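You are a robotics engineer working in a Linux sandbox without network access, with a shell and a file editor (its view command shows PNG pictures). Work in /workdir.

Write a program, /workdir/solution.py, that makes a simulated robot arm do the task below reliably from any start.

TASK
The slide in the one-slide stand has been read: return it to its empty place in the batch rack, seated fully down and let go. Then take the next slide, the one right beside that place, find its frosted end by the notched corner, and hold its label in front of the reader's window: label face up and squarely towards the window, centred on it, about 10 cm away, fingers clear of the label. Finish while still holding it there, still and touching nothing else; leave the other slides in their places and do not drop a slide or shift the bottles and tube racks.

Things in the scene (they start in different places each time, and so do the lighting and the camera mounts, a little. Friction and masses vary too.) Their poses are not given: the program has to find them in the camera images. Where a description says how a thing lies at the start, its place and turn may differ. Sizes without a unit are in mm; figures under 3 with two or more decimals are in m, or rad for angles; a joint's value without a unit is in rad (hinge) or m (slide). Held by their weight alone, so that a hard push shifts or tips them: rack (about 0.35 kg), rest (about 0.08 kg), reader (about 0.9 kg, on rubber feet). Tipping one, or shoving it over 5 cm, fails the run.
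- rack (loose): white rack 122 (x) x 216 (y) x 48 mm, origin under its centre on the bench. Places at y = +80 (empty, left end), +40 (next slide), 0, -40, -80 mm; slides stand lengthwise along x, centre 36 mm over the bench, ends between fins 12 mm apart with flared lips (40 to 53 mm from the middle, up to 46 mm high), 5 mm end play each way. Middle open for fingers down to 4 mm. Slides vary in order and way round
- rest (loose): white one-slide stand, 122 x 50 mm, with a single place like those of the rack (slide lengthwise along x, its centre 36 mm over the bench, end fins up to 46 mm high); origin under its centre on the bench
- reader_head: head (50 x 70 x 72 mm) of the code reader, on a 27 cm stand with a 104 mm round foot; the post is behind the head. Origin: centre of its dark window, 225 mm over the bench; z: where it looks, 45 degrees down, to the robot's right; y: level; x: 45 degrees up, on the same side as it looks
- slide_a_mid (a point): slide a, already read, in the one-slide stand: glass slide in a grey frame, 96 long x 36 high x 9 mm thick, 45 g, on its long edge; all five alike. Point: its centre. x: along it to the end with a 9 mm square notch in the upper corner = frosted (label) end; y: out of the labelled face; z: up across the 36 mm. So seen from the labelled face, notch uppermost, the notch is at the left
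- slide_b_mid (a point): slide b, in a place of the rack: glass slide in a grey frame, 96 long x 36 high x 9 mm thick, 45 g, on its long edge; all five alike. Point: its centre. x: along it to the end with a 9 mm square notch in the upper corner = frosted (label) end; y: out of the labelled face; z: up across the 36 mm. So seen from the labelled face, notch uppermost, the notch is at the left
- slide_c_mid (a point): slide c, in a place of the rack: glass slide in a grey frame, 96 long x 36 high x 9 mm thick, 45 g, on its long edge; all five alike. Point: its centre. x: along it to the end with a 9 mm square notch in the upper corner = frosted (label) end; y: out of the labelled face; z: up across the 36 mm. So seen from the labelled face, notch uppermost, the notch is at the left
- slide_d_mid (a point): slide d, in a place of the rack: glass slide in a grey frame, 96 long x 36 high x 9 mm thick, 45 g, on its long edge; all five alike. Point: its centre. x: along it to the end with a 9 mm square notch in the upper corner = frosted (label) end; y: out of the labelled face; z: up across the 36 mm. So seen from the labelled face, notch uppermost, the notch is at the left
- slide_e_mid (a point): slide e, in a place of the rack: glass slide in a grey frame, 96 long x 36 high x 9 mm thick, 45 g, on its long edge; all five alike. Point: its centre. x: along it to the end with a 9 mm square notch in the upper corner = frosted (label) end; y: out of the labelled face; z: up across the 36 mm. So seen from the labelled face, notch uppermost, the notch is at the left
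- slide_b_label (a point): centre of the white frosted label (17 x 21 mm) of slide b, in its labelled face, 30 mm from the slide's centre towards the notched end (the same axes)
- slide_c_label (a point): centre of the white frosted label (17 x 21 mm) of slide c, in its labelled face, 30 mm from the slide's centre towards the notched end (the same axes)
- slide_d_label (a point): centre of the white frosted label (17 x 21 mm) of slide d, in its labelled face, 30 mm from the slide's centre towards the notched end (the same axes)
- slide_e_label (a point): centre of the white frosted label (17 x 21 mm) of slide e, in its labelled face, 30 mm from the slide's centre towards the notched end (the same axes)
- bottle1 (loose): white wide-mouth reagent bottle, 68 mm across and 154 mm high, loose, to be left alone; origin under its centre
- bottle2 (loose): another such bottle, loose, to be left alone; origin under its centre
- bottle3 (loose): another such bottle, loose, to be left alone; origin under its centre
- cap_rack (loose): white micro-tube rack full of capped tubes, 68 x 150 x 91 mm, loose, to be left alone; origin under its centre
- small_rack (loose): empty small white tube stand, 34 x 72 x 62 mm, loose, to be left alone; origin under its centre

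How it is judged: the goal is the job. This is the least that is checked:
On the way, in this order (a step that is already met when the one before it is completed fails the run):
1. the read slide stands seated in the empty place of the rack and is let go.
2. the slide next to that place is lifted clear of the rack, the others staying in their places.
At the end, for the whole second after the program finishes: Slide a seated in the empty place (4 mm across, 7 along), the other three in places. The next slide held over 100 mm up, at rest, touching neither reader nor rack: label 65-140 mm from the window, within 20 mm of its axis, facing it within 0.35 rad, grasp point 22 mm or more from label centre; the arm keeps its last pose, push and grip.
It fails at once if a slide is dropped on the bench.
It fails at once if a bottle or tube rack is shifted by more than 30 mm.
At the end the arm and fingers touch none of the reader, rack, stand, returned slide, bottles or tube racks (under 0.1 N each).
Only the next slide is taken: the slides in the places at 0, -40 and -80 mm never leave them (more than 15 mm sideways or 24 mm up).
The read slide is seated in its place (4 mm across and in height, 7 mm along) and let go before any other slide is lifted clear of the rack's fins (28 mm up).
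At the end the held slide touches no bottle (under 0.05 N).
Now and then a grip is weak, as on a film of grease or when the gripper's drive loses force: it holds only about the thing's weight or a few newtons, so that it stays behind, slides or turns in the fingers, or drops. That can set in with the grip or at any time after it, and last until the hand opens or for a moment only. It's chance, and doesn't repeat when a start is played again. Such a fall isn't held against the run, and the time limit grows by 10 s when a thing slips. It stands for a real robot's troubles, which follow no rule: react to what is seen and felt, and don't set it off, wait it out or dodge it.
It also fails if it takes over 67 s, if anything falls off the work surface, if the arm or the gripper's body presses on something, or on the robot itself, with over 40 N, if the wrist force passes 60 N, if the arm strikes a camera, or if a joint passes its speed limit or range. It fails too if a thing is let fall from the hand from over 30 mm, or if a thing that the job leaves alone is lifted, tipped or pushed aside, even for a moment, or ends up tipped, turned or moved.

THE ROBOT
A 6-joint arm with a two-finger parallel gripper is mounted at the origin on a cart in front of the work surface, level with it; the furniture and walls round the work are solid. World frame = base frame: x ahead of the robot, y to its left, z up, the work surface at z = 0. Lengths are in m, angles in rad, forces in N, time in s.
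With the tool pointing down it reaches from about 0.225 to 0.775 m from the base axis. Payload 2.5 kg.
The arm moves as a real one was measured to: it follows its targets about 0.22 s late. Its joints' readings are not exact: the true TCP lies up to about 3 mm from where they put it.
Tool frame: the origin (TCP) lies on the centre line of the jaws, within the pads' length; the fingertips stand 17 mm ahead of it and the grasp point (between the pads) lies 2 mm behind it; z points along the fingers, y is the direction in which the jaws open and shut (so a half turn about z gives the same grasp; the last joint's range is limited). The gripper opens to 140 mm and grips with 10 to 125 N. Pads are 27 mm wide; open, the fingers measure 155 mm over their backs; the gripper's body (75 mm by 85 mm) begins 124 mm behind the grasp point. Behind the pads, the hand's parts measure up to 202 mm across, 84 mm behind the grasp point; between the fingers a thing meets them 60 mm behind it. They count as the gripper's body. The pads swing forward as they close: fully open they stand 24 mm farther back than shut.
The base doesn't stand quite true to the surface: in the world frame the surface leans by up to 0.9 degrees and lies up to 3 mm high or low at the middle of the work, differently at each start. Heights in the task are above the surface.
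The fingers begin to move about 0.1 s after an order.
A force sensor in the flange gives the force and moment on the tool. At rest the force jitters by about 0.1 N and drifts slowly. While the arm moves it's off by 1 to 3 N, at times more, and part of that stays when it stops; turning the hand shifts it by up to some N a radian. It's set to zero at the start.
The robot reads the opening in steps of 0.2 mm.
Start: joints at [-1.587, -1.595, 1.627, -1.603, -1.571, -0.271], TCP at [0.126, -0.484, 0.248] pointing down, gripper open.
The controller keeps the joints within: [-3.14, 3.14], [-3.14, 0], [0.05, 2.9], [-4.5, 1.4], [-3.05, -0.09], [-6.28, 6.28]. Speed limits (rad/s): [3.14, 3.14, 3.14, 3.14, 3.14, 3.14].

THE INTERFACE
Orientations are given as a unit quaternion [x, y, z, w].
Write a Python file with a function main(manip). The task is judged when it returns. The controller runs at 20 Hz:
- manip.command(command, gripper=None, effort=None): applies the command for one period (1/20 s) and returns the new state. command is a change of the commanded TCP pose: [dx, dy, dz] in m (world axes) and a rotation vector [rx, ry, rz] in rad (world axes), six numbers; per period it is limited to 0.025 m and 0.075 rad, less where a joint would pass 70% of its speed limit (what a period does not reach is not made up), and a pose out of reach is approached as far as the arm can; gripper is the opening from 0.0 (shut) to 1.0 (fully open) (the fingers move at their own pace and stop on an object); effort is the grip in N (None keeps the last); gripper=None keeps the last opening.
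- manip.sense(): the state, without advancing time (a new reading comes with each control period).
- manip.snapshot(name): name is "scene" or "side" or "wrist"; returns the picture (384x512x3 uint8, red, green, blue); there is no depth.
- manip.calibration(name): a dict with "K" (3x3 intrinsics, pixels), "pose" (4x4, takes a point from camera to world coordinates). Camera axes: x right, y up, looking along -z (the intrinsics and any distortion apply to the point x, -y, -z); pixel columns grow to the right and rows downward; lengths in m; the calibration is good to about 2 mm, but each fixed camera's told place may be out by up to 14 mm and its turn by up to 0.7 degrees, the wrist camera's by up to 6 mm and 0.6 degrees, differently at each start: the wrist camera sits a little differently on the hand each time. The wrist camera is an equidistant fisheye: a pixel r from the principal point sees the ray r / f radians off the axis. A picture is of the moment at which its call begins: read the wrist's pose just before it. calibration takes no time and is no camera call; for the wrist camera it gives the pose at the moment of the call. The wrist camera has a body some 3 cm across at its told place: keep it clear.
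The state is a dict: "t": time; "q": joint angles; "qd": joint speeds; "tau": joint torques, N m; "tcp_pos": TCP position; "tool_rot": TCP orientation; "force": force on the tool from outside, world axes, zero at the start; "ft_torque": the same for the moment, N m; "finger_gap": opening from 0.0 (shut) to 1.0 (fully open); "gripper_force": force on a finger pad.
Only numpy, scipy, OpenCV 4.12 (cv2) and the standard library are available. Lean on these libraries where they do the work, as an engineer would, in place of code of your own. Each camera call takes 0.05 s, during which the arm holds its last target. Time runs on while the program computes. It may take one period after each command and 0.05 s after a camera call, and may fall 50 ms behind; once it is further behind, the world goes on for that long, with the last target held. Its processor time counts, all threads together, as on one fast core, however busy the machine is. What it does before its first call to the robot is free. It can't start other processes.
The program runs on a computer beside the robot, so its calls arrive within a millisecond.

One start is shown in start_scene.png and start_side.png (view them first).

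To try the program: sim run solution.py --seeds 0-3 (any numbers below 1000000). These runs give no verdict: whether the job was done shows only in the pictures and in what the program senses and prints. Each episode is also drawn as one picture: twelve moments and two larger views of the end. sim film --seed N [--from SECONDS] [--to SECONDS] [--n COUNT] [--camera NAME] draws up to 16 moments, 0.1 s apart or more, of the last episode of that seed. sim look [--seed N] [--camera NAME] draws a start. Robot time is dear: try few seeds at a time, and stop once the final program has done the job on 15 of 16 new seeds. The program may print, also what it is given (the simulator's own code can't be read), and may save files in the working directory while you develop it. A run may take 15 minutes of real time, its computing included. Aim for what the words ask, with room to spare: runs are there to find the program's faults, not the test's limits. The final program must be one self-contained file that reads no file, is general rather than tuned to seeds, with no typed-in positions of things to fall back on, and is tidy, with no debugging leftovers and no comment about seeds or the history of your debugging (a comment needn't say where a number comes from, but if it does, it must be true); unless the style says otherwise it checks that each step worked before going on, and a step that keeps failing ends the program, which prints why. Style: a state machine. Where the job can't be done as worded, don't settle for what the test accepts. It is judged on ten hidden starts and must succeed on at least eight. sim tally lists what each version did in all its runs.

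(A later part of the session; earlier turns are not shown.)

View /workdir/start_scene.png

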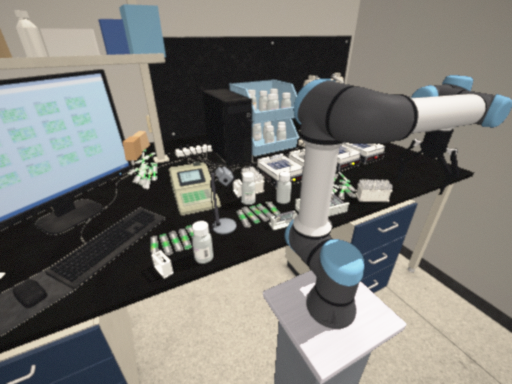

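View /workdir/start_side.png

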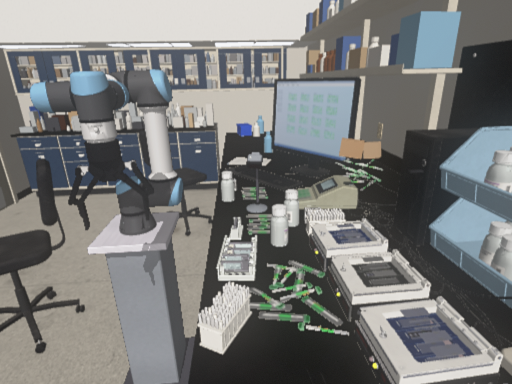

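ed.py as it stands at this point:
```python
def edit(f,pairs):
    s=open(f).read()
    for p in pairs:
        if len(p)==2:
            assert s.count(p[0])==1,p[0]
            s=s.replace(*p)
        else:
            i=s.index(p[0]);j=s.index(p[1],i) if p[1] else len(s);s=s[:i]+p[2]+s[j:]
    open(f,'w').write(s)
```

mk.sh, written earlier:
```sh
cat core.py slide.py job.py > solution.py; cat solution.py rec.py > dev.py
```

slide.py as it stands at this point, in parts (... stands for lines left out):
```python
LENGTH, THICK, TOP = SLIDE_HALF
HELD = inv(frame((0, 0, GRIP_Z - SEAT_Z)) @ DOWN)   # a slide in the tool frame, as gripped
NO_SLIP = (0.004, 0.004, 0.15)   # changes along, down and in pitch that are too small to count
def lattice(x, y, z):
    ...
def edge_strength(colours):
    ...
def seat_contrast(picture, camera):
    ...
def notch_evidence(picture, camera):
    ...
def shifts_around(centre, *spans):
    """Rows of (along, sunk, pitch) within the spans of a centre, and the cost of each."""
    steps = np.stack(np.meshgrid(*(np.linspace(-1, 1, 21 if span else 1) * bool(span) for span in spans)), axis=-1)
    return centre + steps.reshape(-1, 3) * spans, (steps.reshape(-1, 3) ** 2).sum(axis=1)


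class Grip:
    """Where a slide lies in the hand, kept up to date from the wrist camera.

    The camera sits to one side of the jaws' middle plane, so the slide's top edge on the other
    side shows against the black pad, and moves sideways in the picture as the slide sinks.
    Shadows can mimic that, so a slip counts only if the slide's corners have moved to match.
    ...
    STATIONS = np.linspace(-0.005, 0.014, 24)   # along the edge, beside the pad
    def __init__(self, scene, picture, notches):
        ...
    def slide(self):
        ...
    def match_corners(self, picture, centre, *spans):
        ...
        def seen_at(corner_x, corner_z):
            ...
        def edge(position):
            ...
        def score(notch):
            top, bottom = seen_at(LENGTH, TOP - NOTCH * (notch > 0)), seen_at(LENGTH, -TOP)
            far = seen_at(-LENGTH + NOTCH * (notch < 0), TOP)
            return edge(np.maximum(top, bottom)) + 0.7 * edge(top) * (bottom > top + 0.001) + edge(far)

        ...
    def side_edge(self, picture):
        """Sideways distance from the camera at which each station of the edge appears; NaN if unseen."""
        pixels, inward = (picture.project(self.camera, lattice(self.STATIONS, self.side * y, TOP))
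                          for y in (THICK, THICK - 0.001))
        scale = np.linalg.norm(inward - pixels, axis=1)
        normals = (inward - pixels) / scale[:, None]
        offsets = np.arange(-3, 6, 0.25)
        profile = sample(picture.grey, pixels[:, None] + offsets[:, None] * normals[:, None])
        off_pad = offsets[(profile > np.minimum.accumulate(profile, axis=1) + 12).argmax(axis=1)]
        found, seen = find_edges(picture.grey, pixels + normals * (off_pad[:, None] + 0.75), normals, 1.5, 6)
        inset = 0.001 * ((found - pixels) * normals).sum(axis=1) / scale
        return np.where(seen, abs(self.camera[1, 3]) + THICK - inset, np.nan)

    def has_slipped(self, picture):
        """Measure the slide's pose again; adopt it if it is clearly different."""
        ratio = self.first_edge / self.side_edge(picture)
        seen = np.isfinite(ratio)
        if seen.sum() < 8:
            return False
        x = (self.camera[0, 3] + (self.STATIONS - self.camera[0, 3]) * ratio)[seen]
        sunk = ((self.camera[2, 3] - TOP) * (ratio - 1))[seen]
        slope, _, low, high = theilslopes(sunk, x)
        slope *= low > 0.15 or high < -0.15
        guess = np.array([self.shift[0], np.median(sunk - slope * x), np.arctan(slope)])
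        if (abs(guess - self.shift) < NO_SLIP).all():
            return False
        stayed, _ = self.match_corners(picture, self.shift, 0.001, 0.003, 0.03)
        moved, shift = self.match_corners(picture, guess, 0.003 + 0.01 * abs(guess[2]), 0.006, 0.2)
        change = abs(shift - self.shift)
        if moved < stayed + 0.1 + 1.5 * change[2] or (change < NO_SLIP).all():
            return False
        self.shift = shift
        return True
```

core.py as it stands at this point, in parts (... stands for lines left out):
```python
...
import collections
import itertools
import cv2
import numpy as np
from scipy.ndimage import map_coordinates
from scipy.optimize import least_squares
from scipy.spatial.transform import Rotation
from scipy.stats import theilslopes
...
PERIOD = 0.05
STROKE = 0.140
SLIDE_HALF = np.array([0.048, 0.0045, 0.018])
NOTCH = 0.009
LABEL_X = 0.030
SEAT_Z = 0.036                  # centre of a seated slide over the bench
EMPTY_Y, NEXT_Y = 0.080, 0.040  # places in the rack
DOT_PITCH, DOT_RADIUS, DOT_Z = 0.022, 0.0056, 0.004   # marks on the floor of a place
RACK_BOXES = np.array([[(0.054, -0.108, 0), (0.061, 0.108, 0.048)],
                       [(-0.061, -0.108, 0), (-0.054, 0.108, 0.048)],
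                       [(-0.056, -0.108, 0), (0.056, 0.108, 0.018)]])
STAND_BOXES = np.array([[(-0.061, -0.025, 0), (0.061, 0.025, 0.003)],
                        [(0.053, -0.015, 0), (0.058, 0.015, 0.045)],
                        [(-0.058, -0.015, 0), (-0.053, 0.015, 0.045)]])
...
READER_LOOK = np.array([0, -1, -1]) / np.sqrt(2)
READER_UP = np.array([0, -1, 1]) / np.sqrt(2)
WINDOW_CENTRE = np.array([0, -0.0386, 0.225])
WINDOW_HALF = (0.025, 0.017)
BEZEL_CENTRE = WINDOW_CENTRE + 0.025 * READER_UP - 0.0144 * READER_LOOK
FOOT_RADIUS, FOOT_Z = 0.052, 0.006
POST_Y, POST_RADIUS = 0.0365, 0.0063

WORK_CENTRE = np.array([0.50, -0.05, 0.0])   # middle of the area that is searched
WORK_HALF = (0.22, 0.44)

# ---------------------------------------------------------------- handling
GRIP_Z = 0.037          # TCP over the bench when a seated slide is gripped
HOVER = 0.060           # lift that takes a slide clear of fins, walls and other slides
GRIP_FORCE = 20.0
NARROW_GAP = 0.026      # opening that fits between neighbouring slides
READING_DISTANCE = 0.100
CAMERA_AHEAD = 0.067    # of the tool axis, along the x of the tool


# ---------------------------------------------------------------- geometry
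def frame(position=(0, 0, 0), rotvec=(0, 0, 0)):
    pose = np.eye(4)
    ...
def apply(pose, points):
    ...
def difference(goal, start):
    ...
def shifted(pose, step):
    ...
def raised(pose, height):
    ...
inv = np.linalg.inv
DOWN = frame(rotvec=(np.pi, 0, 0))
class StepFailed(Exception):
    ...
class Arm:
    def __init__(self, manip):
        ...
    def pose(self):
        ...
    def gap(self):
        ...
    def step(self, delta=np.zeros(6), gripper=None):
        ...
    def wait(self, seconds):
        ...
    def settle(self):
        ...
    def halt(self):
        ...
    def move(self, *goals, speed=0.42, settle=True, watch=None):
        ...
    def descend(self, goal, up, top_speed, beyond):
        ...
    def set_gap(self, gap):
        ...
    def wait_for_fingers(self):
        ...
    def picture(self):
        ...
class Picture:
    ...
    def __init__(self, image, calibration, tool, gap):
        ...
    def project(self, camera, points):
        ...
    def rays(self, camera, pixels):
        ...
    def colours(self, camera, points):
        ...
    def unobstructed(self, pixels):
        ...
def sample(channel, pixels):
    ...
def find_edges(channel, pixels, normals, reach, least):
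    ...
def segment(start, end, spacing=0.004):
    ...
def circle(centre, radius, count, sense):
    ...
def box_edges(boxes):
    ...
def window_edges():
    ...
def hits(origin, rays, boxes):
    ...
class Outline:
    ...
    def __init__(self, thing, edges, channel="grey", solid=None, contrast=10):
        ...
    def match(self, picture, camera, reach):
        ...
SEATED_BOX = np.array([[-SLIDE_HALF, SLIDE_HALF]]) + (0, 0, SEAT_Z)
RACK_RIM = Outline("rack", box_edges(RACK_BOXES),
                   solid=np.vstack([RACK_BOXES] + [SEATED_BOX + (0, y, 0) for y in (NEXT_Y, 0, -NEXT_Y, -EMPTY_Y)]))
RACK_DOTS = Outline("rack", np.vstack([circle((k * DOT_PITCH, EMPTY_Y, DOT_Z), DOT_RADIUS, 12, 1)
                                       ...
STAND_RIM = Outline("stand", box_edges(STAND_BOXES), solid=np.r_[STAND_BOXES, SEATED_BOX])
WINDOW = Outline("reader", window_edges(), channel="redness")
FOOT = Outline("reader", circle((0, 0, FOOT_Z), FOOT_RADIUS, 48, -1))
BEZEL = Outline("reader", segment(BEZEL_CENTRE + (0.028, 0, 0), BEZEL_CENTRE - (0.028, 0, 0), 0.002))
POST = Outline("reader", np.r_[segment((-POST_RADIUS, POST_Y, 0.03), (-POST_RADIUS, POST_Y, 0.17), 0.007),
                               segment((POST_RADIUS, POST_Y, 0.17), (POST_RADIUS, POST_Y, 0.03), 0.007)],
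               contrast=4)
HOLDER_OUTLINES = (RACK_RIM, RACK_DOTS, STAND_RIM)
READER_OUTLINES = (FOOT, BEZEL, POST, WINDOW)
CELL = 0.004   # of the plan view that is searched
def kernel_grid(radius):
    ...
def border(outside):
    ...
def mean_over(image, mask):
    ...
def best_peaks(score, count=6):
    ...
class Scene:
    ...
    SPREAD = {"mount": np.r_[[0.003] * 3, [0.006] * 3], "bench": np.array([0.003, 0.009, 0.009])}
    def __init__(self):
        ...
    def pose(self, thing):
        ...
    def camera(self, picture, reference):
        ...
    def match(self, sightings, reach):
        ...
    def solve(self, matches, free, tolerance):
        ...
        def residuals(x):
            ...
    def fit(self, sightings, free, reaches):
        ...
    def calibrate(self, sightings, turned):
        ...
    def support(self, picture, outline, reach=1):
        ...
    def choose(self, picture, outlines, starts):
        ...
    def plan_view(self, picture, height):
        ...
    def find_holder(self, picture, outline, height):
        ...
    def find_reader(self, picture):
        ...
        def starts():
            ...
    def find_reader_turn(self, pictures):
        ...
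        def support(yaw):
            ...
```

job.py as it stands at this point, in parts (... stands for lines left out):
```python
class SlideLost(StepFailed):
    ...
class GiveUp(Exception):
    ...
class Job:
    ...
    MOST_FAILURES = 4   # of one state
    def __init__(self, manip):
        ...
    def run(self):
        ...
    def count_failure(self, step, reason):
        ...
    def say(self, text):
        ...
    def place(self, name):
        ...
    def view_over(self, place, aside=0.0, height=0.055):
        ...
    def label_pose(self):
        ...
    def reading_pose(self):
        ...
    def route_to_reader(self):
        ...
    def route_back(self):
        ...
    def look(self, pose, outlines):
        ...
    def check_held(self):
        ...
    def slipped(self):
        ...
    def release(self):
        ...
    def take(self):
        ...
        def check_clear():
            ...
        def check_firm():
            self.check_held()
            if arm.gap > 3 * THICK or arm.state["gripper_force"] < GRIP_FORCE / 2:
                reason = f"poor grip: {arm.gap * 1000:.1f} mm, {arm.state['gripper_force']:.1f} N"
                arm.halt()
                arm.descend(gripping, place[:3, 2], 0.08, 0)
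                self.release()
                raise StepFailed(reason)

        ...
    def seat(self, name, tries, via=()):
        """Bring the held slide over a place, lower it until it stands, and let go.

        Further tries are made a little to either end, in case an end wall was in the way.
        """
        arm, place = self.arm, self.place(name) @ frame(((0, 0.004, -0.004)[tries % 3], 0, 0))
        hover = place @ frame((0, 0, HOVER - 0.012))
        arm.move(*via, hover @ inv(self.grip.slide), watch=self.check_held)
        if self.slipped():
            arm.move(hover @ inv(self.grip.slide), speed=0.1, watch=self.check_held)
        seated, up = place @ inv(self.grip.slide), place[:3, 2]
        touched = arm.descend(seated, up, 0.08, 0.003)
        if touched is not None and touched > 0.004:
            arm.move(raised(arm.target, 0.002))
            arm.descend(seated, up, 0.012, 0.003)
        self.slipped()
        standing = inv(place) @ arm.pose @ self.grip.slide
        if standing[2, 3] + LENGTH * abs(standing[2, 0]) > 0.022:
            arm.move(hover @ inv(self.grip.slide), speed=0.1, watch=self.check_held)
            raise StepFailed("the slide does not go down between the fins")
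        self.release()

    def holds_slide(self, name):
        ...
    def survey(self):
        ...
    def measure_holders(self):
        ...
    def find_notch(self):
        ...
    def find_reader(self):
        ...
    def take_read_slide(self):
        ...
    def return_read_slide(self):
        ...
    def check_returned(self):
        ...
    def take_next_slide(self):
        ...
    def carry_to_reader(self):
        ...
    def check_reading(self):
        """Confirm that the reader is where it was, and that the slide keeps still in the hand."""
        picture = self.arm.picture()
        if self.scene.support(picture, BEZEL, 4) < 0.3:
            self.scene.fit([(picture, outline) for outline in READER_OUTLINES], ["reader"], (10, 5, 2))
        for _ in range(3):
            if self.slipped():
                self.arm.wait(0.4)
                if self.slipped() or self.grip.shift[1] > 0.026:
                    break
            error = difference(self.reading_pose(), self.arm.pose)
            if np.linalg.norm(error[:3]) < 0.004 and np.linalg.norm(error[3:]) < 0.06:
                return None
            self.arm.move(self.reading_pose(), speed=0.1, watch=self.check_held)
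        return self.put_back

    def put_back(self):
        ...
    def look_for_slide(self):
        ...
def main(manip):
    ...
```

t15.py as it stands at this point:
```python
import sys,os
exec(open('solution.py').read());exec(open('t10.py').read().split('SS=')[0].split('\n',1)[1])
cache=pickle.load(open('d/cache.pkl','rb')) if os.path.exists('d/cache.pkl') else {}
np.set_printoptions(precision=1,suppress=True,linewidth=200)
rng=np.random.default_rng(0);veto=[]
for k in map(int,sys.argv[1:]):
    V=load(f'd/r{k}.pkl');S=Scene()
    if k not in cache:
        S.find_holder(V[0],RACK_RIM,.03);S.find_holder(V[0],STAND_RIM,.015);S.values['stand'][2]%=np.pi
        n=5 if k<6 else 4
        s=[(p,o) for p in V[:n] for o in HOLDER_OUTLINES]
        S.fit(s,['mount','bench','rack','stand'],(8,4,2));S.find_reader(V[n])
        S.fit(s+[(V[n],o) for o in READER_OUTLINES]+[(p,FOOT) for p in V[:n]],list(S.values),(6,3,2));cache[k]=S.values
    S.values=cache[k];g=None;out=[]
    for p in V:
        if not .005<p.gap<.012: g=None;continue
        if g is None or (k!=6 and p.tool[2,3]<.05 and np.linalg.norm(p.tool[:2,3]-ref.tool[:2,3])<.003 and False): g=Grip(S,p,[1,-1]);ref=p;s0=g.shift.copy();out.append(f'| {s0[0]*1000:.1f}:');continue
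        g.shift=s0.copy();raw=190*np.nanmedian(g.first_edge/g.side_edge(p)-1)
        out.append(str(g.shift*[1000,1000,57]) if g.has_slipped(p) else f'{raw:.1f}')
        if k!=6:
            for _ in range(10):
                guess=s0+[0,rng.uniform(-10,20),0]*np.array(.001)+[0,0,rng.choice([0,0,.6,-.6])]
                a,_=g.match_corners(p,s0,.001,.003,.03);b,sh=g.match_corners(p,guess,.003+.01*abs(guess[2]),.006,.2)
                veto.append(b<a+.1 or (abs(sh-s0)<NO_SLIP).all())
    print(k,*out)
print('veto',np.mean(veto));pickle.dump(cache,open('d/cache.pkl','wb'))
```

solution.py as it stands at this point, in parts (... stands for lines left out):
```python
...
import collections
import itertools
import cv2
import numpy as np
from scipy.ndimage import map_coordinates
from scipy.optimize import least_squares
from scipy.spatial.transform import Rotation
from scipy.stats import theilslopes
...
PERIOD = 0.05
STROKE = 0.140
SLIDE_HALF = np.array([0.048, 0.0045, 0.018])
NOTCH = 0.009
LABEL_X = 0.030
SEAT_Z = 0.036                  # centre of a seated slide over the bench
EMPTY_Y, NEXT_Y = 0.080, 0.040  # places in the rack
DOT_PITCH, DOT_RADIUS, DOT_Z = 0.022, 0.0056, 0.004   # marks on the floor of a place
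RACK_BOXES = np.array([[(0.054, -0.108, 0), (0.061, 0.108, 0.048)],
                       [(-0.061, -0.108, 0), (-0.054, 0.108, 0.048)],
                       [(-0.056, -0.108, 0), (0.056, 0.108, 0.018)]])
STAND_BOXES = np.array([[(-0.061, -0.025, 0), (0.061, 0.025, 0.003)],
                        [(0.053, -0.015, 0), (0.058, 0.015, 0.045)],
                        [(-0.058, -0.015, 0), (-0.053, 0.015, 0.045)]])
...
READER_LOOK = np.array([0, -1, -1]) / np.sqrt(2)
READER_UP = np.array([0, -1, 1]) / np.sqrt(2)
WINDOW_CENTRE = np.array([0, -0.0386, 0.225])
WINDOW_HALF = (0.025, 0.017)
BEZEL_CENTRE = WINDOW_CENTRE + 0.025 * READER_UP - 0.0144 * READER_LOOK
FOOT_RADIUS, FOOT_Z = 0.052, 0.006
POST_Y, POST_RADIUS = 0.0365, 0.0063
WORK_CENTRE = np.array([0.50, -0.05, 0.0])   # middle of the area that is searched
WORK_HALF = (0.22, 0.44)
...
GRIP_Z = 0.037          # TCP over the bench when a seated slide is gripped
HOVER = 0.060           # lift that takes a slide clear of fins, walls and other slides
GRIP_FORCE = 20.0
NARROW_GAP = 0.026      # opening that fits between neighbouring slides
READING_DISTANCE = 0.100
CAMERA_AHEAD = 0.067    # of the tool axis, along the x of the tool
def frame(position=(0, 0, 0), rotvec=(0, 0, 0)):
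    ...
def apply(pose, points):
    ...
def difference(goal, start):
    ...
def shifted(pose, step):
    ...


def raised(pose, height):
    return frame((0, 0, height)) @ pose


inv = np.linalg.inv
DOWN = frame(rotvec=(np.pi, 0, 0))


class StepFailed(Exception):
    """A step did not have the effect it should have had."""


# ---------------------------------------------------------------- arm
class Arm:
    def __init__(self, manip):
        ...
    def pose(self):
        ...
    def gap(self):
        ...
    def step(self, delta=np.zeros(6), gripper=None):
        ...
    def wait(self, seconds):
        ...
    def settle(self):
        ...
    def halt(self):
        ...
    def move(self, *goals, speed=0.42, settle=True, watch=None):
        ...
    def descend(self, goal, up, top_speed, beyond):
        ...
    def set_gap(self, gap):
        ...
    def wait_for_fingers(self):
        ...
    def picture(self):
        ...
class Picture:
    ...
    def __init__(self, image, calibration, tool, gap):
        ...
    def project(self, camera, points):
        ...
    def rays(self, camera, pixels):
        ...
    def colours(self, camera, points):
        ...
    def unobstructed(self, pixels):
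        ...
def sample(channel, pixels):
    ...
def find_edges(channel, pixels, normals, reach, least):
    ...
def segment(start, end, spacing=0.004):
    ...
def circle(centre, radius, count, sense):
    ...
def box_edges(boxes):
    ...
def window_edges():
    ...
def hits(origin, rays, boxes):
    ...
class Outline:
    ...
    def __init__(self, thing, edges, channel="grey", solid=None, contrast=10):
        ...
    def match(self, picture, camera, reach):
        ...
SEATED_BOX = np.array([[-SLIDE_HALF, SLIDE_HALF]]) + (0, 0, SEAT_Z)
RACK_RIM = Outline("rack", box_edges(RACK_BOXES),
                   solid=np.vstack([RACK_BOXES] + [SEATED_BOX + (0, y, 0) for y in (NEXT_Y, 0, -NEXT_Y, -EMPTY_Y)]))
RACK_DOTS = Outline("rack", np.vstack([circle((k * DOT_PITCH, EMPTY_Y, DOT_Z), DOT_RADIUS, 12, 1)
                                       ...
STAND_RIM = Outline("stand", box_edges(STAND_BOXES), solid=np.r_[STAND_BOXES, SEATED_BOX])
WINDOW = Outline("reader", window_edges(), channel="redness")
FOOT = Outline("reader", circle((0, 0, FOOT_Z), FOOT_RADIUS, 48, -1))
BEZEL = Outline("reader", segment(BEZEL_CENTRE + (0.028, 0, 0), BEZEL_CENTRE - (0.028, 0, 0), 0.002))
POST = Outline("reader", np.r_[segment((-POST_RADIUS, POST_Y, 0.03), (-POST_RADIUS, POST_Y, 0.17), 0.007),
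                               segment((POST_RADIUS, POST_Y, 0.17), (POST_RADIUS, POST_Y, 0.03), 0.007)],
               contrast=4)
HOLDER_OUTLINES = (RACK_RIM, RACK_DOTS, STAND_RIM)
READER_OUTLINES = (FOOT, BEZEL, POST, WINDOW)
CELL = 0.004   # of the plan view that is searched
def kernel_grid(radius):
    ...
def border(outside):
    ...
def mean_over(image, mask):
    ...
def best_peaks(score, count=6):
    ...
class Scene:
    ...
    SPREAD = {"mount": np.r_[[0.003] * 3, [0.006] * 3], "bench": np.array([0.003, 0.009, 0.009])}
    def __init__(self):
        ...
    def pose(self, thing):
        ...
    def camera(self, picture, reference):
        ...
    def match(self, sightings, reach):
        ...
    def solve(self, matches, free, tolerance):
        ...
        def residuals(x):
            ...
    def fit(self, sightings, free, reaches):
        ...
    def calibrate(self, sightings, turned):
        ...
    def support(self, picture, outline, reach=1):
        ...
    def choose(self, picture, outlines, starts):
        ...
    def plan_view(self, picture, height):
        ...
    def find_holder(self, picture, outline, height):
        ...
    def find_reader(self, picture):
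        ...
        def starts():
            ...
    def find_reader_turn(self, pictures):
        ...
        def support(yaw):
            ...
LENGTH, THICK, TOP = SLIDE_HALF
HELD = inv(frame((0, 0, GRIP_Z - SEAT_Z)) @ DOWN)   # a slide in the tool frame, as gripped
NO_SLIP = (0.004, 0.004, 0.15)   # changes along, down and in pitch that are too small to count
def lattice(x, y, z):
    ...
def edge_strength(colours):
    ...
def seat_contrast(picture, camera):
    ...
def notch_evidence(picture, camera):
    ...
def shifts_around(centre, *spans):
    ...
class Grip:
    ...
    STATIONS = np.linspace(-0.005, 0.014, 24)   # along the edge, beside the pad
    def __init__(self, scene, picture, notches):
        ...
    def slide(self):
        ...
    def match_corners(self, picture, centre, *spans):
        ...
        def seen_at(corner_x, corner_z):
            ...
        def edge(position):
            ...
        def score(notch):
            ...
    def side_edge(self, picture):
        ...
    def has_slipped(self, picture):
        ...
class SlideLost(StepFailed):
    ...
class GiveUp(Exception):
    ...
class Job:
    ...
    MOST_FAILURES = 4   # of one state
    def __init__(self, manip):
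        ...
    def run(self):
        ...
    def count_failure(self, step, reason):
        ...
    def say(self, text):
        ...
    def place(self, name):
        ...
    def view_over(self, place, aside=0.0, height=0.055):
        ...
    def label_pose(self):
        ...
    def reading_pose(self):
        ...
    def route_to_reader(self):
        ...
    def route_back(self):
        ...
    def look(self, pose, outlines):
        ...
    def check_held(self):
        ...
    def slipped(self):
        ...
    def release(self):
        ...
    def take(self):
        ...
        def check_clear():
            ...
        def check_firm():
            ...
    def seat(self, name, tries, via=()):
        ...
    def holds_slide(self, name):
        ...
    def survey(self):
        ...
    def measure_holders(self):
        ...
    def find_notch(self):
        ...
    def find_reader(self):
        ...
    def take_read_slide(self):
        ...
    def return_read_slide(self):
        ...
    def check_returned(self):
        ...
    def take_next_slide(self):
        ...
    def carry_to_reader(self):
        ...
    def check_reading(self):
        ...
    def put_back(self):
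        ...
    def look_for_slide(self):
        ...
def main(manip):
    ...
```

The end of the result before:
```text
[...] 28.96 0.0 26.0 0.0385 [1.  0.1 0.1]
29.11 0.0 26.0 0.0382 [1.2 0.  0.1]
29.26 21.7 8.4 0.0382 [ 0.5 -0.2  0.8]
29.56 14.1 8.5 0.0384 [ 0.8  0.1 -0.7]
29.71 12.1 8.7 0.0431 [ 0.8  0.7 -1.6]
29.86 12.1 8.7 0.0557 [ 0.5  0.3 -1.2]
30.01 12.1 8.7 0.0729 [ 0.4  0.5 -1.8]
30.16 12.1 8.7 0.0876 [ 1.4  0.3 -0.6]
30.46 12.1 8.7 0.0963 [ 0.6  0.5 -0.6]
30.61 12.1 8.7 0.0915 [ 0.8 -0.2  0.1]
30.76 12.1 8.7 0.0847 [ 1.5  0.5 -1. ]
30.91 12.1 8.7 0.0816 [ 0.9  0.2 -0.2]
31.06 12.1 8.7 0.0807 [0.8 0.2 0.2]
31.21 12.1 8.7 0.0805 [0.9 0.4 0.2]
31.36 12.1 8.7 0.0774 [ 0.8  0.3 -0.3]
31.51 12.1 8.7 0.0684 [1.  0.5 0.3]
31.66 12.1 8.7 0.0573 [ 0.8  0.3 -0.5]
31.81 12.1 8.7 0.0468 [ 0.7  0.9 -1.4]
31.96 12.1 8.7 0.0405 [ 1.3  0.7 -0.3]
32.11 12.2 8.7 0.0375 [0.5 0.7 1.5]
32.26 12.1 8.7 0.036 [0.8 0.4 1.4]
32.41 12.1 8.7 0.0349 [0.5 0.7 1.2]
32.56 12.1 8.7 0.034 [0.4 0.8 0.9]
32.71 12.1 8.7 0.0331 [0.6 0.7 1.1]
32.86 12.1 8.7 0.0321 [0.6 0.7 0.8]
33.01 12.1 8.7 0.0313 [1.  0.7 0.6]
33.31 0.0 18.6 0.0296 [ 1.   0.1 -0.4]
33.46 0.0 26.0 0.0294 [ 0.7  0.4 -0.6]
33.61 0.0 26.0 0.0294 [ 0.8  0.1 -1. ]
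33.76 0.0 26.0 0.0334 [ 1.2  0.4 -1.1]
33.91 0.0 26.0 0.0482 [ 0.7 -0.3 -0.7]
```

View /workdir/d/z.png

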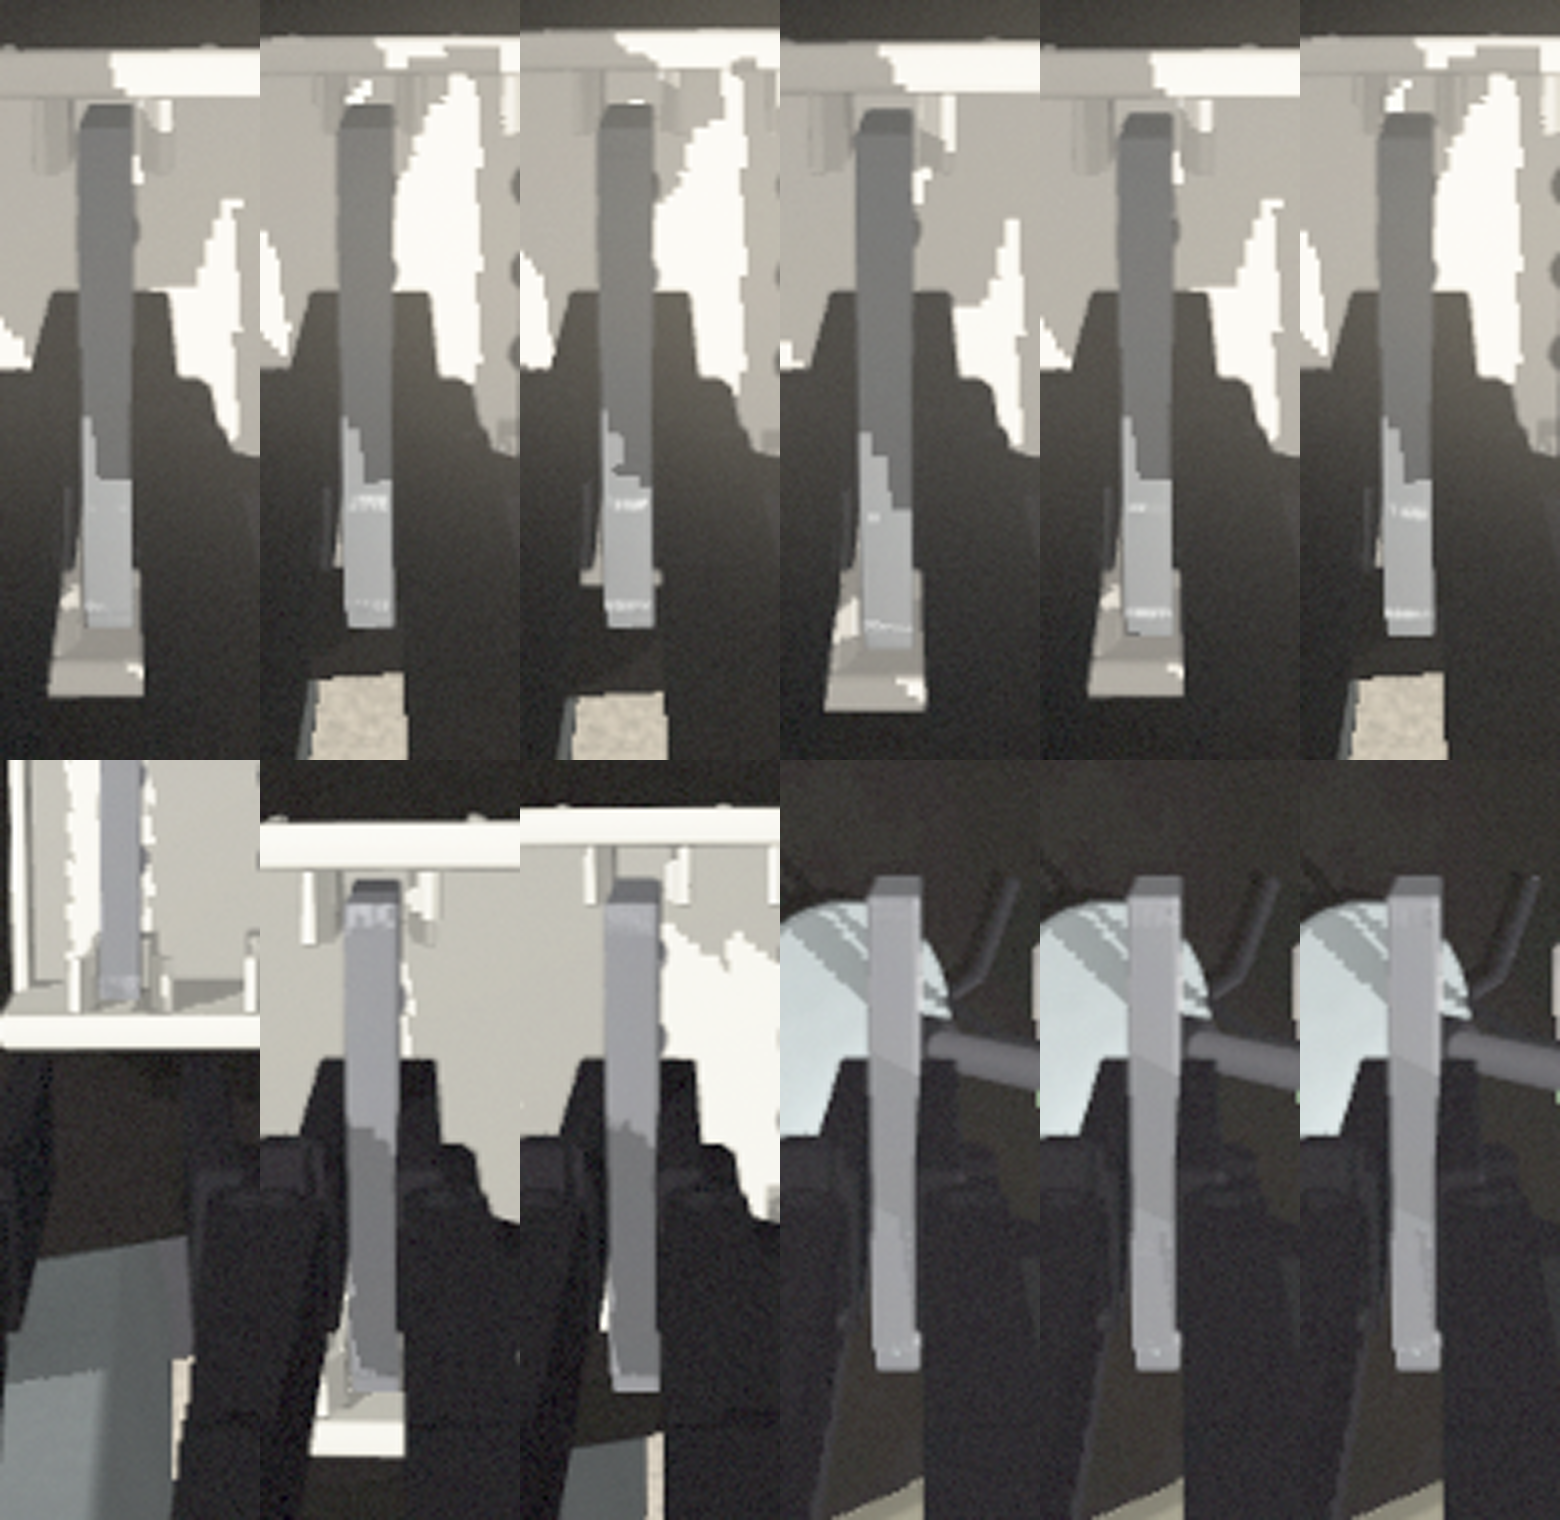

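```bash
cd /workdir; python3 - <<'E'
from ed import edit
edit('slide.py',[('''            far = seen_at(-LENGTH + NOTCH * (notch < 0), TOP)
            return edge(np.maximum(top, bottom)) + 0.7 * edge(top) * (bottom > top + 0.001) + edge(far)
''','''            cut = NOTCH * (notch < 0)
            far = np.maximum(edge(seen_at(cut - LENGTH, TOP)), edge(seen_at(-LENGTH, TOP - cut)))
            return edge(np.maximum(top, bottom)) + 0.7 * edge(top) * (bottom > top + 0.001) + far
'''),
("        return np.where(seen, abs(self.camera[1, 3]) + THICK - inset, np.nan)","        hidden = THICK - picture.gap / 2   # pressed into the pad\n        return np.where(seen, abs(self.camera[1, 3]) + THICK - inset + hidden, np.nan)"),
("        if moved < stayed + 0.1 + 1.5 * change[2] or (change < NO_SLIP).all():","        lead = (-0.15 if guess[1] - self.shift[1] > 0.007 else 0.1) + 1.5 * change[2]\n        if moved < stayed + lead or (change < NO_SLIP).all():"),
("    Shadows can mimic that, so a slip counts only if the slide's corners have moved to match.","    Shadows can mimic that, so a slip counts only if the slide's corners agree with it.")])
edit('core.py',[("GRIP_FORCE = 20.0\n","GRIP_FORCE = 20.0\nWEAK_FORCE = 17.0       # a pad force under this means that the grip is failing\n")])
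edit('job.py',[('''arm.state["gripper_force"] < GRIP_FORCE / 2''','''arm.state["gripper_force"] < WEAK_FORCE'''),
("            if self.slipped():\n                self.arm.wait","            if self.slipped() or self.arm.state[\"gripper_force\"] < WEAK_FORCE:\n                self.arm.wait")])
E
sh mk.sh; sed -i "s/S.fit(s,\['mount','bench','rack','stand'\],(8,4,2));S.find_reader/S.calibrate(s[:-3],(V[n-1],STAND_RIM));S.find_reader/" t15.py; OPENBLAS_NUM_THREADS=1 python3 t15.py 1 4 5 6 7 8 9 10 11 12 13 14 16 17 18 19 20 21 22 23 24; cat job.py
```

```text
1 | 0.5: 0.1 -0.0 -0.4 | 1.5: 0.2 -0.1
4 | -0.5: -0.0 -0.6 -0.8 | -0.5: -0.2 0.1
5 | 0.5: -0.3 -1.2 -0.7 | -0.5: -0.0 0.1
6 | 0.0: -0.1 [ 0.   6.1 -1.1] [0.3 9.  0. ] [ 1.2 22.7  2.3] [  2.    2.5 -18.7] 2.4 [ 1.2 12.  -8. ]
7 | 0.5: -0.2 -0.2 -0.4 | -0.5: -0.1 0.0 0.6
8 | 0.0: 0.1 -0.2 -0.4 | -0.5: 0.1 0.5 0.4
9 | 0.0: -0.7 0.0 -0.5 | -1.0: -0.0 -1.2 -0.9 -1.2
10 | 0.0: -0.1 -0.8 0.2 | -0.5: -0.0 -0.1 0.0 0.2
11 | 0.0: -0.2 0.1 0.2 | -1.0: -0.2 -0.8 -1.3 -1.5
12 | 0.0: -0.0 -0.6 -0.0 | -0.5: -0.1 0.5 0.1 0.0
13 | 0.0: -0.1 -0.3 -0.5 | -1.0: 3.0 3.5 1.6 -0.0 0.1 0.2 0.2 0.1
14 | -0.5: -0.3 -0.5 -0.5 | 0.0: 0.1 -4.2 -4.0 -4.8 -1.4 -1.9
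16 | 0.0: 0.2 0.4 0.2 | -0.5: 0.1 -1.2 -1.6 -1.3
17 | 0.5: 0.5 1.1 0.8 | -1.5: -0.1 -1.4 -0.5 -1.5
18 | -0.5: 0.1 0.1 0.0 | -2.0: 0.1 -0.1 -0.4 -0.5
19 | 0.0: -0.1 0.2 0.1 | 1.0: -0.0 -1.6 -1.1 -1.8
20 | 0.0: 0.0 0.9 1.0 | 1.0: 0.1 -0.7 -0.2 -0.8
21 | 0.0: 0.1 1.0 1.9 | 1.0: -0.1 -1.5 -2.7 -1.5
22 | 1.0: -0.2 -0.3 -0.4 | 0.0: | 0.0: -0.1 -0.2 -0.3 -0.3
23 | 0.5: -0.1 0.1 9.4 9.0 | -0.5: -0.1 [-0.2 10.5  0. ] [-0.2 10.1  0. ] [-0.2 10.5  0. ]
24 | 0.0: -0.1 -0.1 -0.1 | 1.0: 0.0 -1.3 -0.8 [ 2.2 -8.8  3.4] -0.1 -0.0 0.2 -0.1 -1.3 -1.3 -2.8 -2.8 -2.8
veto 0.9628378378378378


# ---------------------------------------------------------------- the job
class SlideLost(StepFailed):
    """The slide is no longer between the fingers."""


class GiveUp(Exception):
    """The job cannot go on."""


class Job:
    """State machine: each state does one step, checks it and returns the next state."""

    MOST_FAILURES = 4   # of one state

    def __init__(self, manip):
        self.arm, self.scene = Arm(manip), Scene()
        self.failures = collections.Counter()
        self.sightings = []     # (picture, outline) pairs that the scene is fitted to
        self.slanting = []      # pictures of the next slide from the side
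        self.notch = None       # end of the rack's x at which the next slide is frosted
        self.source = "stand"   # place of the slide that is being handled
        self.grip = None

    def run(self):
        state = self.survey
        while state:
            self.say(state.__name__)
            try:
                state = state()
            except StepFailed as failure:
                self.count_failure(state.__name__, failure)
                if isinstance(failure, SlideLost):
                    state = self.look_for_slide
                elif state == self.measure_holders:
                    state = self.survey
        self.say("done: the label is held in front of the reader")

    def count_failure(self, step, reason):
        self.say(f"{step} failed: {reason}")
        self.failures[step] += 1
        if self.failures[step] >= self.MOST_FAILURES:
            raise GiveUp(f"{step} keeps failing: {reason}")

    def say(self, text):
        print(f"{self.arm.state['t']:5.1f} s  {text}")

    # ---- places and poses
    def place(self, name):
        """Pose of a slide seated in the stand, the empty place or the next place."""
        holder, y = {"stand": ("stand", 0), "empty": ("rack", EMPTY_Y), "next": ("rack", NEXT_Y)}[name]
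        return self.scene.pose(holder) @ frame((0, y, SEAT_Z))

    def view_over(self, place, aside=0.0, height=0.055):
        """Tool pose that has the camera over the middle of a place, or to one side of it."""
        return place @ frame((-CAMERA_AHEAD, aside, height)) @ DOWN

    def label_pose(self):
        """Where a label facing its own y is to be: squarely before the window, x level."""
        return self.scene.pose("reader") @ frame(WINDOW_CENTRE + READING_DISTANCE * READER_LOOK, (np.pi / 4, 0, 0))

    def reading_pose(self):
        """Tool pose that holds the label there; a slide turned in its own plane reads just as well."""
        label = apply(self.grip.slide, self.notch * np.array([LABEL_X, THICK, 0]))
        turn = frame(rotvec=(0, 0, 0 if self.notch > 0 else np.pi))
        return self.label_pose() @ turn @ DOWN @ frame(-label)

    def route_to_reader(self):
        """Two poses above the bottles; the first fixes which way round a half turn goes."""
        rack, reading = self.place("next"), self.reading_pose()
        yaw = (self.scene.values["rack"][2] + self.scene.values["reader"][2]) / 2 + (self.notch < 0) * np.pi / 2
        halfway = frame(np.r_[(rack + reading)[:2, 3] / 2, 0.2], (0, 0, yaw)) @ DOWN
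        return [halfway, raised(reading @ frame((0, 0, -0.04)), 0.035)]

    def route_back(self):
        """The part of that route that lies between the hand and the rack, in reverse."""
        if self.source != "next":
            return []
        rack = self.place("next")[:2, 3]
        distance = np.linalg.norm(self.arm.pose[:2, 3] - rack)
        return [pose for pose in self.route_to_reader()[::-1]
                if np.linalg.norm(pose[:2, 3] - rack) < distance + 0.02] if distance > 0.1 else []

    # ---- actions shared by the states
    def look(self, pose, outlines):
        self.arm.move(pose)
        picture = self.arm.picture()
        self.sightings += [(picture, outline) for outline in outlines]
        return picture

    def check_held(self):
        if self.arm.gap < THICK:
            raise SlideLost("the fingers have shut on nothing")

    def slipped(self):
        """Check by feel and by sight how the slide lies in the hand."""
        picture = self.arm.picture()
        self.check_held()
        if not self.grip.has_slipped(picture):
            return False
        _, sunk, pitch = self.grip.shift
        self.say(f"the slide has slipped: {sunk * 1000:.0f} mm down, turned {pitch:.2f} rad")
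        return True

    def release(self):
        """Open the fingers and draw them up out of the holder."""
        self.arm.set_gap(NARROW_GAP)
        self.arm.wait_for_fingers()
        self.arm.move(raised(self.arm.target, HOVER), speed=0.2, settle=False)

    def take(self):
        """Grip the slide in its place and lift it clear; tell whether the grip has held."""
        arm, place = self.arm, self.place(self.source)
        gripping = place @ inv(HELD)
        arm.set_gap(NARROW_GAP)
        arm.move(raised(gripping, 0.045))
        free = np.array(arm.state["force"])

        def check_clear():
            if np.linalg.norm(arm.state["force"] - free) > 8:
                raise SlideLost("the fingers met something on the way down")

        def check_firm():
            self.check_held()
            if arm.gap > 3 * THICK or arm.state["gripper_force"] < WEAK_FORCE:
                reason = f"poor grip: {arm.gap * 1000:.1f} mm, {arm.state['gripper_force']:.1f} N"
                arm.halt()
                arm.descend(gripping, place[:3, 2], 0.08, 0)
                self.release()
                raise StepFailed(reason)

        arm.move(gripping, speed=0.08, watch=check_clear)
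        arm.set_gap(0)
        arm.wait_for_fingers()
        check_firm()
        self.grip = Grip(self.scene, arm.picture(), [self.notch] if self.source == "next" else [1, -1])
        arm.move(place @ frame((0, 0, HOVER)) @ inv(HELD), speed=0.15, settle=False, watch=check_firm)
        arm.wait(0.15)
        check_firm()
        return not self.slipped()

    def seat(self, name, tries, via=()):
        """Bring the held slide over a place, lower it until it stands, and let go.

        Further tries are made a little to either end, in case an end wall was in the way.
        """
        arm, place = self.arm, self.place(name) @ frame(((0, 0.004, -0.004)[tries % 3], 0, 0))
        hover = place @ frame((0, 0, HOVER - 0.012))
        arm.move(*via, hover @ inv(self.grip.slide), watch=self.check_held)
        if self.slipped():
            arm.move(hover @ inv(self.grip.slide), speed=0.1, watch=self.check_held)
        seated, up = place @ inv(self.grip.slide), place[:3, 2]
        touched = arm.descend(seated, up, 0.08, 0.003)
        if touched is not None and touched > 0.004:
            arm.move(raised(arm.target, 0.002))
            arm.descend(seated, up, 0.012, 0.003)
        self.slipped()
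        standing = inv(place) @ arm.pose @ self.grip.slide
        if standing[2, 3] + LENGTH * abs(standing[2, 0]) > 0.022:
            arm.move(hover @ inv(self.grip.slide), speed=0.1, watch=self.check_held)
            raise StepFailed("the slide does not go down between the fins")
        self.release()

    def holds_slide(self, name):
        """Look straight down on a place and tell whether a slide stands in it."""
        place = self.place(name)
        self.arm.move(*self.route_back(), self.view_over(place, height=0.065))
        picture = self.arm.picture()
        return seat_contrast(picture, self.scene.camera(picture, place)) > 0.04

    # ---- states
    def survey(self):
        """Find the rack and the stand roughly, from high over the near edge of the work area."""
        tries = self.failures["survey"] + self.failures["measure_holders"]
        self.scene, self.sightings = Scene(), []
        aside = 0.03 * tries * (-1) ** tries
        picture = self.look(frame(WORK_CENTRE + (-0.11, aside - 0.11, 0.22 + 0.02 * tries)) @ DOWN, HOLDER_OUTLINES)
        self.scene.find_holder(picture, RACK_RIM, 0.03)
        self.scene.find_holder(picture, STAND_RIM, 0.015)
        self.scene.values["stand"][2] %= np.pi
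        return self.measure_holders

    def measure_holders(self):
        """Close pictures from several sides fix both holders and the camera's mounting."""
        self.slanting = [self.look(self.view_over(self.place("next"), aside, height), HOLDER_OUTLINES)
                         for aside, height in ((-0.11, 0.09), (0.15, 0.055))]
        above = self.look(self.view_over(self.place("stand"), height=0.065), ())
        self.scene.calibrate(self.sightings, (above, STAND_RIM))
        self.sightings += [(above, STAND_RIM), (above, RACK_RIM)]
        for picture, outline in ((self.slanting[1], RACK_RIM), (self.slanting[1], RACK_DOTS), (above, STAND_RIM)):
            if self.scene.support(picture, outline) < 0.55:
                raise StepFailed(f"the {outline.thing} does not fit the pictures")
        return self.find_notch

    def find_notch(self):
        place, tries = self.place("next"), self.failures["find_notch"]
        if tries:
            self.slanting.append(self.look(self.view_over(place, 0.15 - 0.025 * tries), ()))
        step, frosting = np.mean([notch_evidence(picture, self.scene.camera(picture, place))
                                  for picture in self.slanting], axis=0)
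        if abs(step + 2 * frosting) < 0.4:
            raise StepFailed("it is unclear which end is notched")
        self.notch = np.sign(step + 2 * frosting)
        self.say(f"notch at the {'far' if self.notch > 0 else 'near'} end (step {step:.2f}, frosting {frosting:.2f})")
        return self.find_reader

    def find_reader(self):
        """From over the stand, look up towards the robot's left."""
        tries = self.failures["find_reader"]
        x, y, _ = self.place("stand")[:3, 3]
        self.arm.set_gap(STROKE)
        yaw = 1.3 + 0.15 * tries * (-1) ** tries
        self.arm.move(frame((x, y - 0.02, 0.19), (0, 0, yaw)) @ DOWN @ frame(rotvec=(0, 0.95, 0)))
        far = self.arm.picture()
        self.scene.find_reader(far)
        self.arm.set_gap(NARROW_GAP)
        self.arm.move(raised(self.label_pose() @ frame((-0.06, 0, 0.05)), 0.02) @ DOWN)
        near = self.arm.picture()
        self.scene.find_reader_turn([far, near])
        sightings = [(earlier, FOOT) for earlier, outline in self.sightings if outline is STAND_RIM]
        sightings += itertools.product((far, near), READER_OUTLINES)
        self.scene.fit(self.sightings + sightings, list(self.scene.values), (6, 3, 2))
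        if min(self.scene.support(near, outline, 2) for outline in (FOOT, BEZEL)) < 0.5:
            raise StepFailed("the reader does not fit the pictures")
        return self.take_read_slide

    def take_read_slide(self):
        return self.return_read_slide if self.take() else self.put_back

    def return_read_slide(self):
        over_rack = self.place("empty") @ frame((0, 0, HOVER)) @ inv(self.grip.slide)
        self.seat("empty", self.failures["return_read_slide"], via=[over_rack])
        return self.check_returned

    def check_returned(self):
        if not self.holds_slide("empty"):
            raise SlideLost("the read slide is not seen in its place")
        self.source = "next"
        return self.take_next_slide

    def take_next_slide(self):
        return self.carry_to_reader if self.take() else self.put_back

    def carry_to_reader(self):
        self.arm.move(*self.route_to_reader(), self.reading_pose(), watch=self.check_held)
        return self.check_reading

    def check_reading(self):
        """Confirm that the reader is where it was, and that the slide keeps still in the hand."""
        picture = self.arm.picture()
        if self.scene.support(picture, BEZEL, 4) < 0.3:
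            self.scene.fit([(picture, outline) for outline in READER_OUTLINES], ["reader"], (10, 5, 2))
        for _ in range(3):
            if self.slipped() or self.arm.state["gripper_force"] < WEAK_FORCE:
                self.arm.wait(0.4)
                if self.slipped() or self.grip.shift[1] > 0.026:
                    break
            error = difference(self.reading_pose(), self.arm.pose)
            if np.linalg.norm(error[:3]) < 0.004 and np.linalg.norm(error[3:]) < 0.06:
                return None
            self.arm.move(self.reading_pose(), speed=0.1, watch=self.check_held)
        return self.put_back

    def put_back(self):
        """A slide in a weak grip is stood in its place again, to be gripped afresh."""
        via = self.route_back()
        if via:
            via.append(self.place("next") @ frame((0, 0, HOVER)) @ inv(self.grip.slide))
        self.seat(self.source, self.failures["put_back"], via)
        self.count_failure("gripping", "the grip was weak")
        return self.take_read_slide if self.source == "stand" else self.take_next_slide

    def look_for_slide(self):
        """After a slide has left the hand, see whether it stands in a place."""
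        self.arm.halt()
        self.release()
        if self.source == "next":
            options = [("next", self.take_next_slide)]
        else:
            options = [("stand", self.take_read_slide), ("empty", self.check_returned)]
        options.sort(key=lambda option: np.linalg.norm((self.place(option[0]) - self.arm.pose)[:2, 3]))
        for name, state in options:
            if self.holds_slide(name):
                return state
        raise GiveUp("the slide has fallen and stands in none of the places")


def main(manip):
    try:
        Job(manip).run()
    except GiveUp as reason:
        print(f"stopped: {reason}")
```

```bash
cd /workdir; python3 - <<'E'
from ed import edit
edit('job.py',[('''        self.scene.values["stand"][2] %= np.pi
''','''        # With the stand's x to the right, the camera is away from the reader when its slide is gripped.
        self.scene.values["stand"][2] = self.scene.values["stand"][2] % np.pi - np.pi
'''),
('self.view_over(self.place("stand"), height=0.065), ())','self.view_over(self.place("stand") @ HALF_TURN, height=0.065), ())'),
("self.view_over(place, height=0.065))\n        picture","place @ frame((-0.03, 0, 0.065)) @ DOWN)\n        picture"),
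("        turn = frame(rotvec=(0, 0, 0 if self.notch > 0 else np.pi))\n","        turn = np.eye(4) if self.notch > 0 else HALF_TURN\n"),
('"""Look straight down on a place','"""Look down on a place'),
("> 0.04\n","> 0.03\n")])
edit('core.py',[("DOWN = frame(rotvec=(np.pi, 0, 0))\n","DOWN = frame(rotvec=(np.pi, 0, 0))\nHALF_TURN = frame(rotvec=(0, 0, np.pi))\n")])
E
sh mk.sh; cat > t19.py <<'E'
exec(open('t15.py').read().split('for k in map')[0])
for k in sorted(cache):
    V=load(f'd/r{k}.pkl');S=Scene();S.values=cache[k]
    P=lambda y:S.pose('rack')@frame((0,y,SEAT_Z));st=S.pose('stand')@frame((0,0,SEAT_Z))
    c=lambda p,F:round(float(seat_contrast(p,S.camera(p,F))),3)
    if k<7: continue
    pos=[c(p,P(.08)) for p in V[6:] if .02<p.gap<.03 and p.tool[2,3]<.12]
    print(k,'pos',pos,c(V[3],st),c(V[1],P(-.08)),'neg',c(V[0],P(.08)),c(V[2],P(.08)),c(V[1],P(-.06)))
E
python3 t19.py
cat > inj3.py <<'E'

_sc=seat_contrast
def seat_contrast(p,c):
    v=_sc(p,c);print('contrast',round(v,3));return v
_t=Job.take_read_slide;N=[0]
def take_read_slide(self):
    N[0]+=1
    if N[0]==1: self.holds_slide('empty');raise SlideLost('injected')
    return _t(self)
Job.take_read_slide=take_read_slide
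_n=Job.take_next_slide
def take_next_slide(self):
    self.holds_slide('stand');self.holds_slide('next');return _n(self)
Job.take_next_slide=take_next_slide
Job.route_back=lambda s:[]
E
cat solution.py inj3.py rec.py > dev3.py; sim run dev3.py --seeds 1,18 | cut -c1-200
```

```text
7 pos [0.161] 0.778 0.27 neg 0.005 0.001 0.002
8 pos [0.494] 0.612 0.345 neg 0.004 0.001 0.002
9 pos [0.483] 0.408 0.624 neg 0.002 0.001 0.001
10 pos [0.384] 0.248 0.387 neg 0.009 0.001 0.001
11 pos [0.334] 0.421 0.563 neg 0.002 0.002 0.001
12 pos [0.364] 0.249 0.385 neg 0.009 0.001 0.001
13 pos [0.287] 0.304 0.214 neg 0.002 0.002 0.015
14 pos [0.239] 0.205 0.185 neg 0.011 0.002 0.001
16 pos [0.286] 0.7 0.249 neg 0.003 0.001 0.001
17 pos [0.318] 0.397 0.156 neg 0.006 0.001 0.002
18 pos [0.118] 0.767 0.292 neg 0.002 0.001 0.002
19 pos [0.179] 0.699 0.171 neg 0.011 0.001 0.002
20 pos [0.551] 0.135 0.548 neg 0.018 0.002 0.002
21 pos [0.189] 0.208 0.222 neg 0.002 0.002 0.001
22 pos [0.154, 0.394] 0.579 0.204 neg 0.007 0.001 0.001
23 pos [0.457] 0.385 0.303 neg 0.003 0.002 0.003
24 pos [0.17] 0.697 0.179 neg 0.011 0.001 0.002
seed 1: ran (40.03 s, 1.88 s of it while the program computed)
  peaks (forces smoothed over 0.04 s; joint_speed as a share of its limit): {'wrist_N': 9.82, 'joint_speed': 0.55}
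  printed:
      0.0 s  survey
      1.9 s  measure_holders
      8.2 s  find_notch
      8.2 s  notch at the near end (step -0.76, frosting -0.36)
      8.2 s  find_reader
     12.1 s  take_read_slide
    contrast 0.007
     13.9 s  take_read_slide failed: injected
     13.9 s  look_for_slide
    contrast 0.009
    contrast 0.314
     18.1 s  take_read_slide
     21.5 s  return_read_slide
     26.4 s  check_returned
    contrast 0.078
     27.2 s  take_next_slide
    contrast 0.001
    contrast 0.1
     35.2 s  carry_to_reader
     38.5 s  check_reading
     38.5 s  done: the label is held in front of the reader
    {'mount': array([ 0.0045,  0.003 , -0.0001,  0.0065,  0.001 , -0.0109]), 'bench': array([0.0014, 0.0031, 0.0106]), 'rack': array([ 0.468 , -0.257 ,  0.1809]), 'stand': array([ 0.4299, -0.052 , -1.
    along 0.001 final support [0.64, 0.87, 0.62, 0.87]
    label in window frame [ 0.0011 -0.0997 -0.0002] normal [-0.0075  1.     -0.    ]
    grip force [21.5 21.5 21.6]
    record 26
seed 18: ran (37.7 s, 1.9 s of it while the program computed)
  peaks (forces smoothed over 0.04 s; joint_speed as a share of its limit): {'wrist_N': 13.26, 'joint_speed': 0.6}
  printed:
      0.0 s  survey
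      1.9 s  measure_holders
      8.7 s  find_notch
      8.7 s  notch at the far end (step 0.52, frosting 0.35)
      8.7 s  find_reader
     12.6 s  take_read_slide
    contrast 0.008
     14.3 s  take_read_slide failed: injected
     14.3 s  look_for_slide
    contrast 0.008
    contrast 0.578
     18.2 s  take_read_slide
     21.6 s  return_read_slide
     26.1 s  check_returned
    contrast 0.616
     26.9 s  take_next_slide
    contrast 0.004
    contrast 0.567
     34.0 s  carry_to_reader
     36.1 s  check_reading
     36.2 s  done: the label is held in front of the reader
    {'mount': array([-0.0013,  0.0047, -0.0018,  0.0046, -0.0004, -0.0029]), 'bench': array([ 0.0039,  0.0052, -0.0141]), 'rack': array([ 0.4476, -0.2683, -0.161 ]), 'stand': array([ 0.4294, -0.0208, 
    along 0.0005 final support [0.64, 1.0, 0.35, 1.0]
    label in window frame [-0.0013 -0.0999 -0.0001] normal [ 0.0104  0.9999 -0.    ]
    grip force [21.4 21.4 21.4]
    record 25
seed 1 drawn, picture: /workdir/pics/film_30_1.png
seed 18 drawn, picture: /workdir/pics/film_30_18.png
2 run
```

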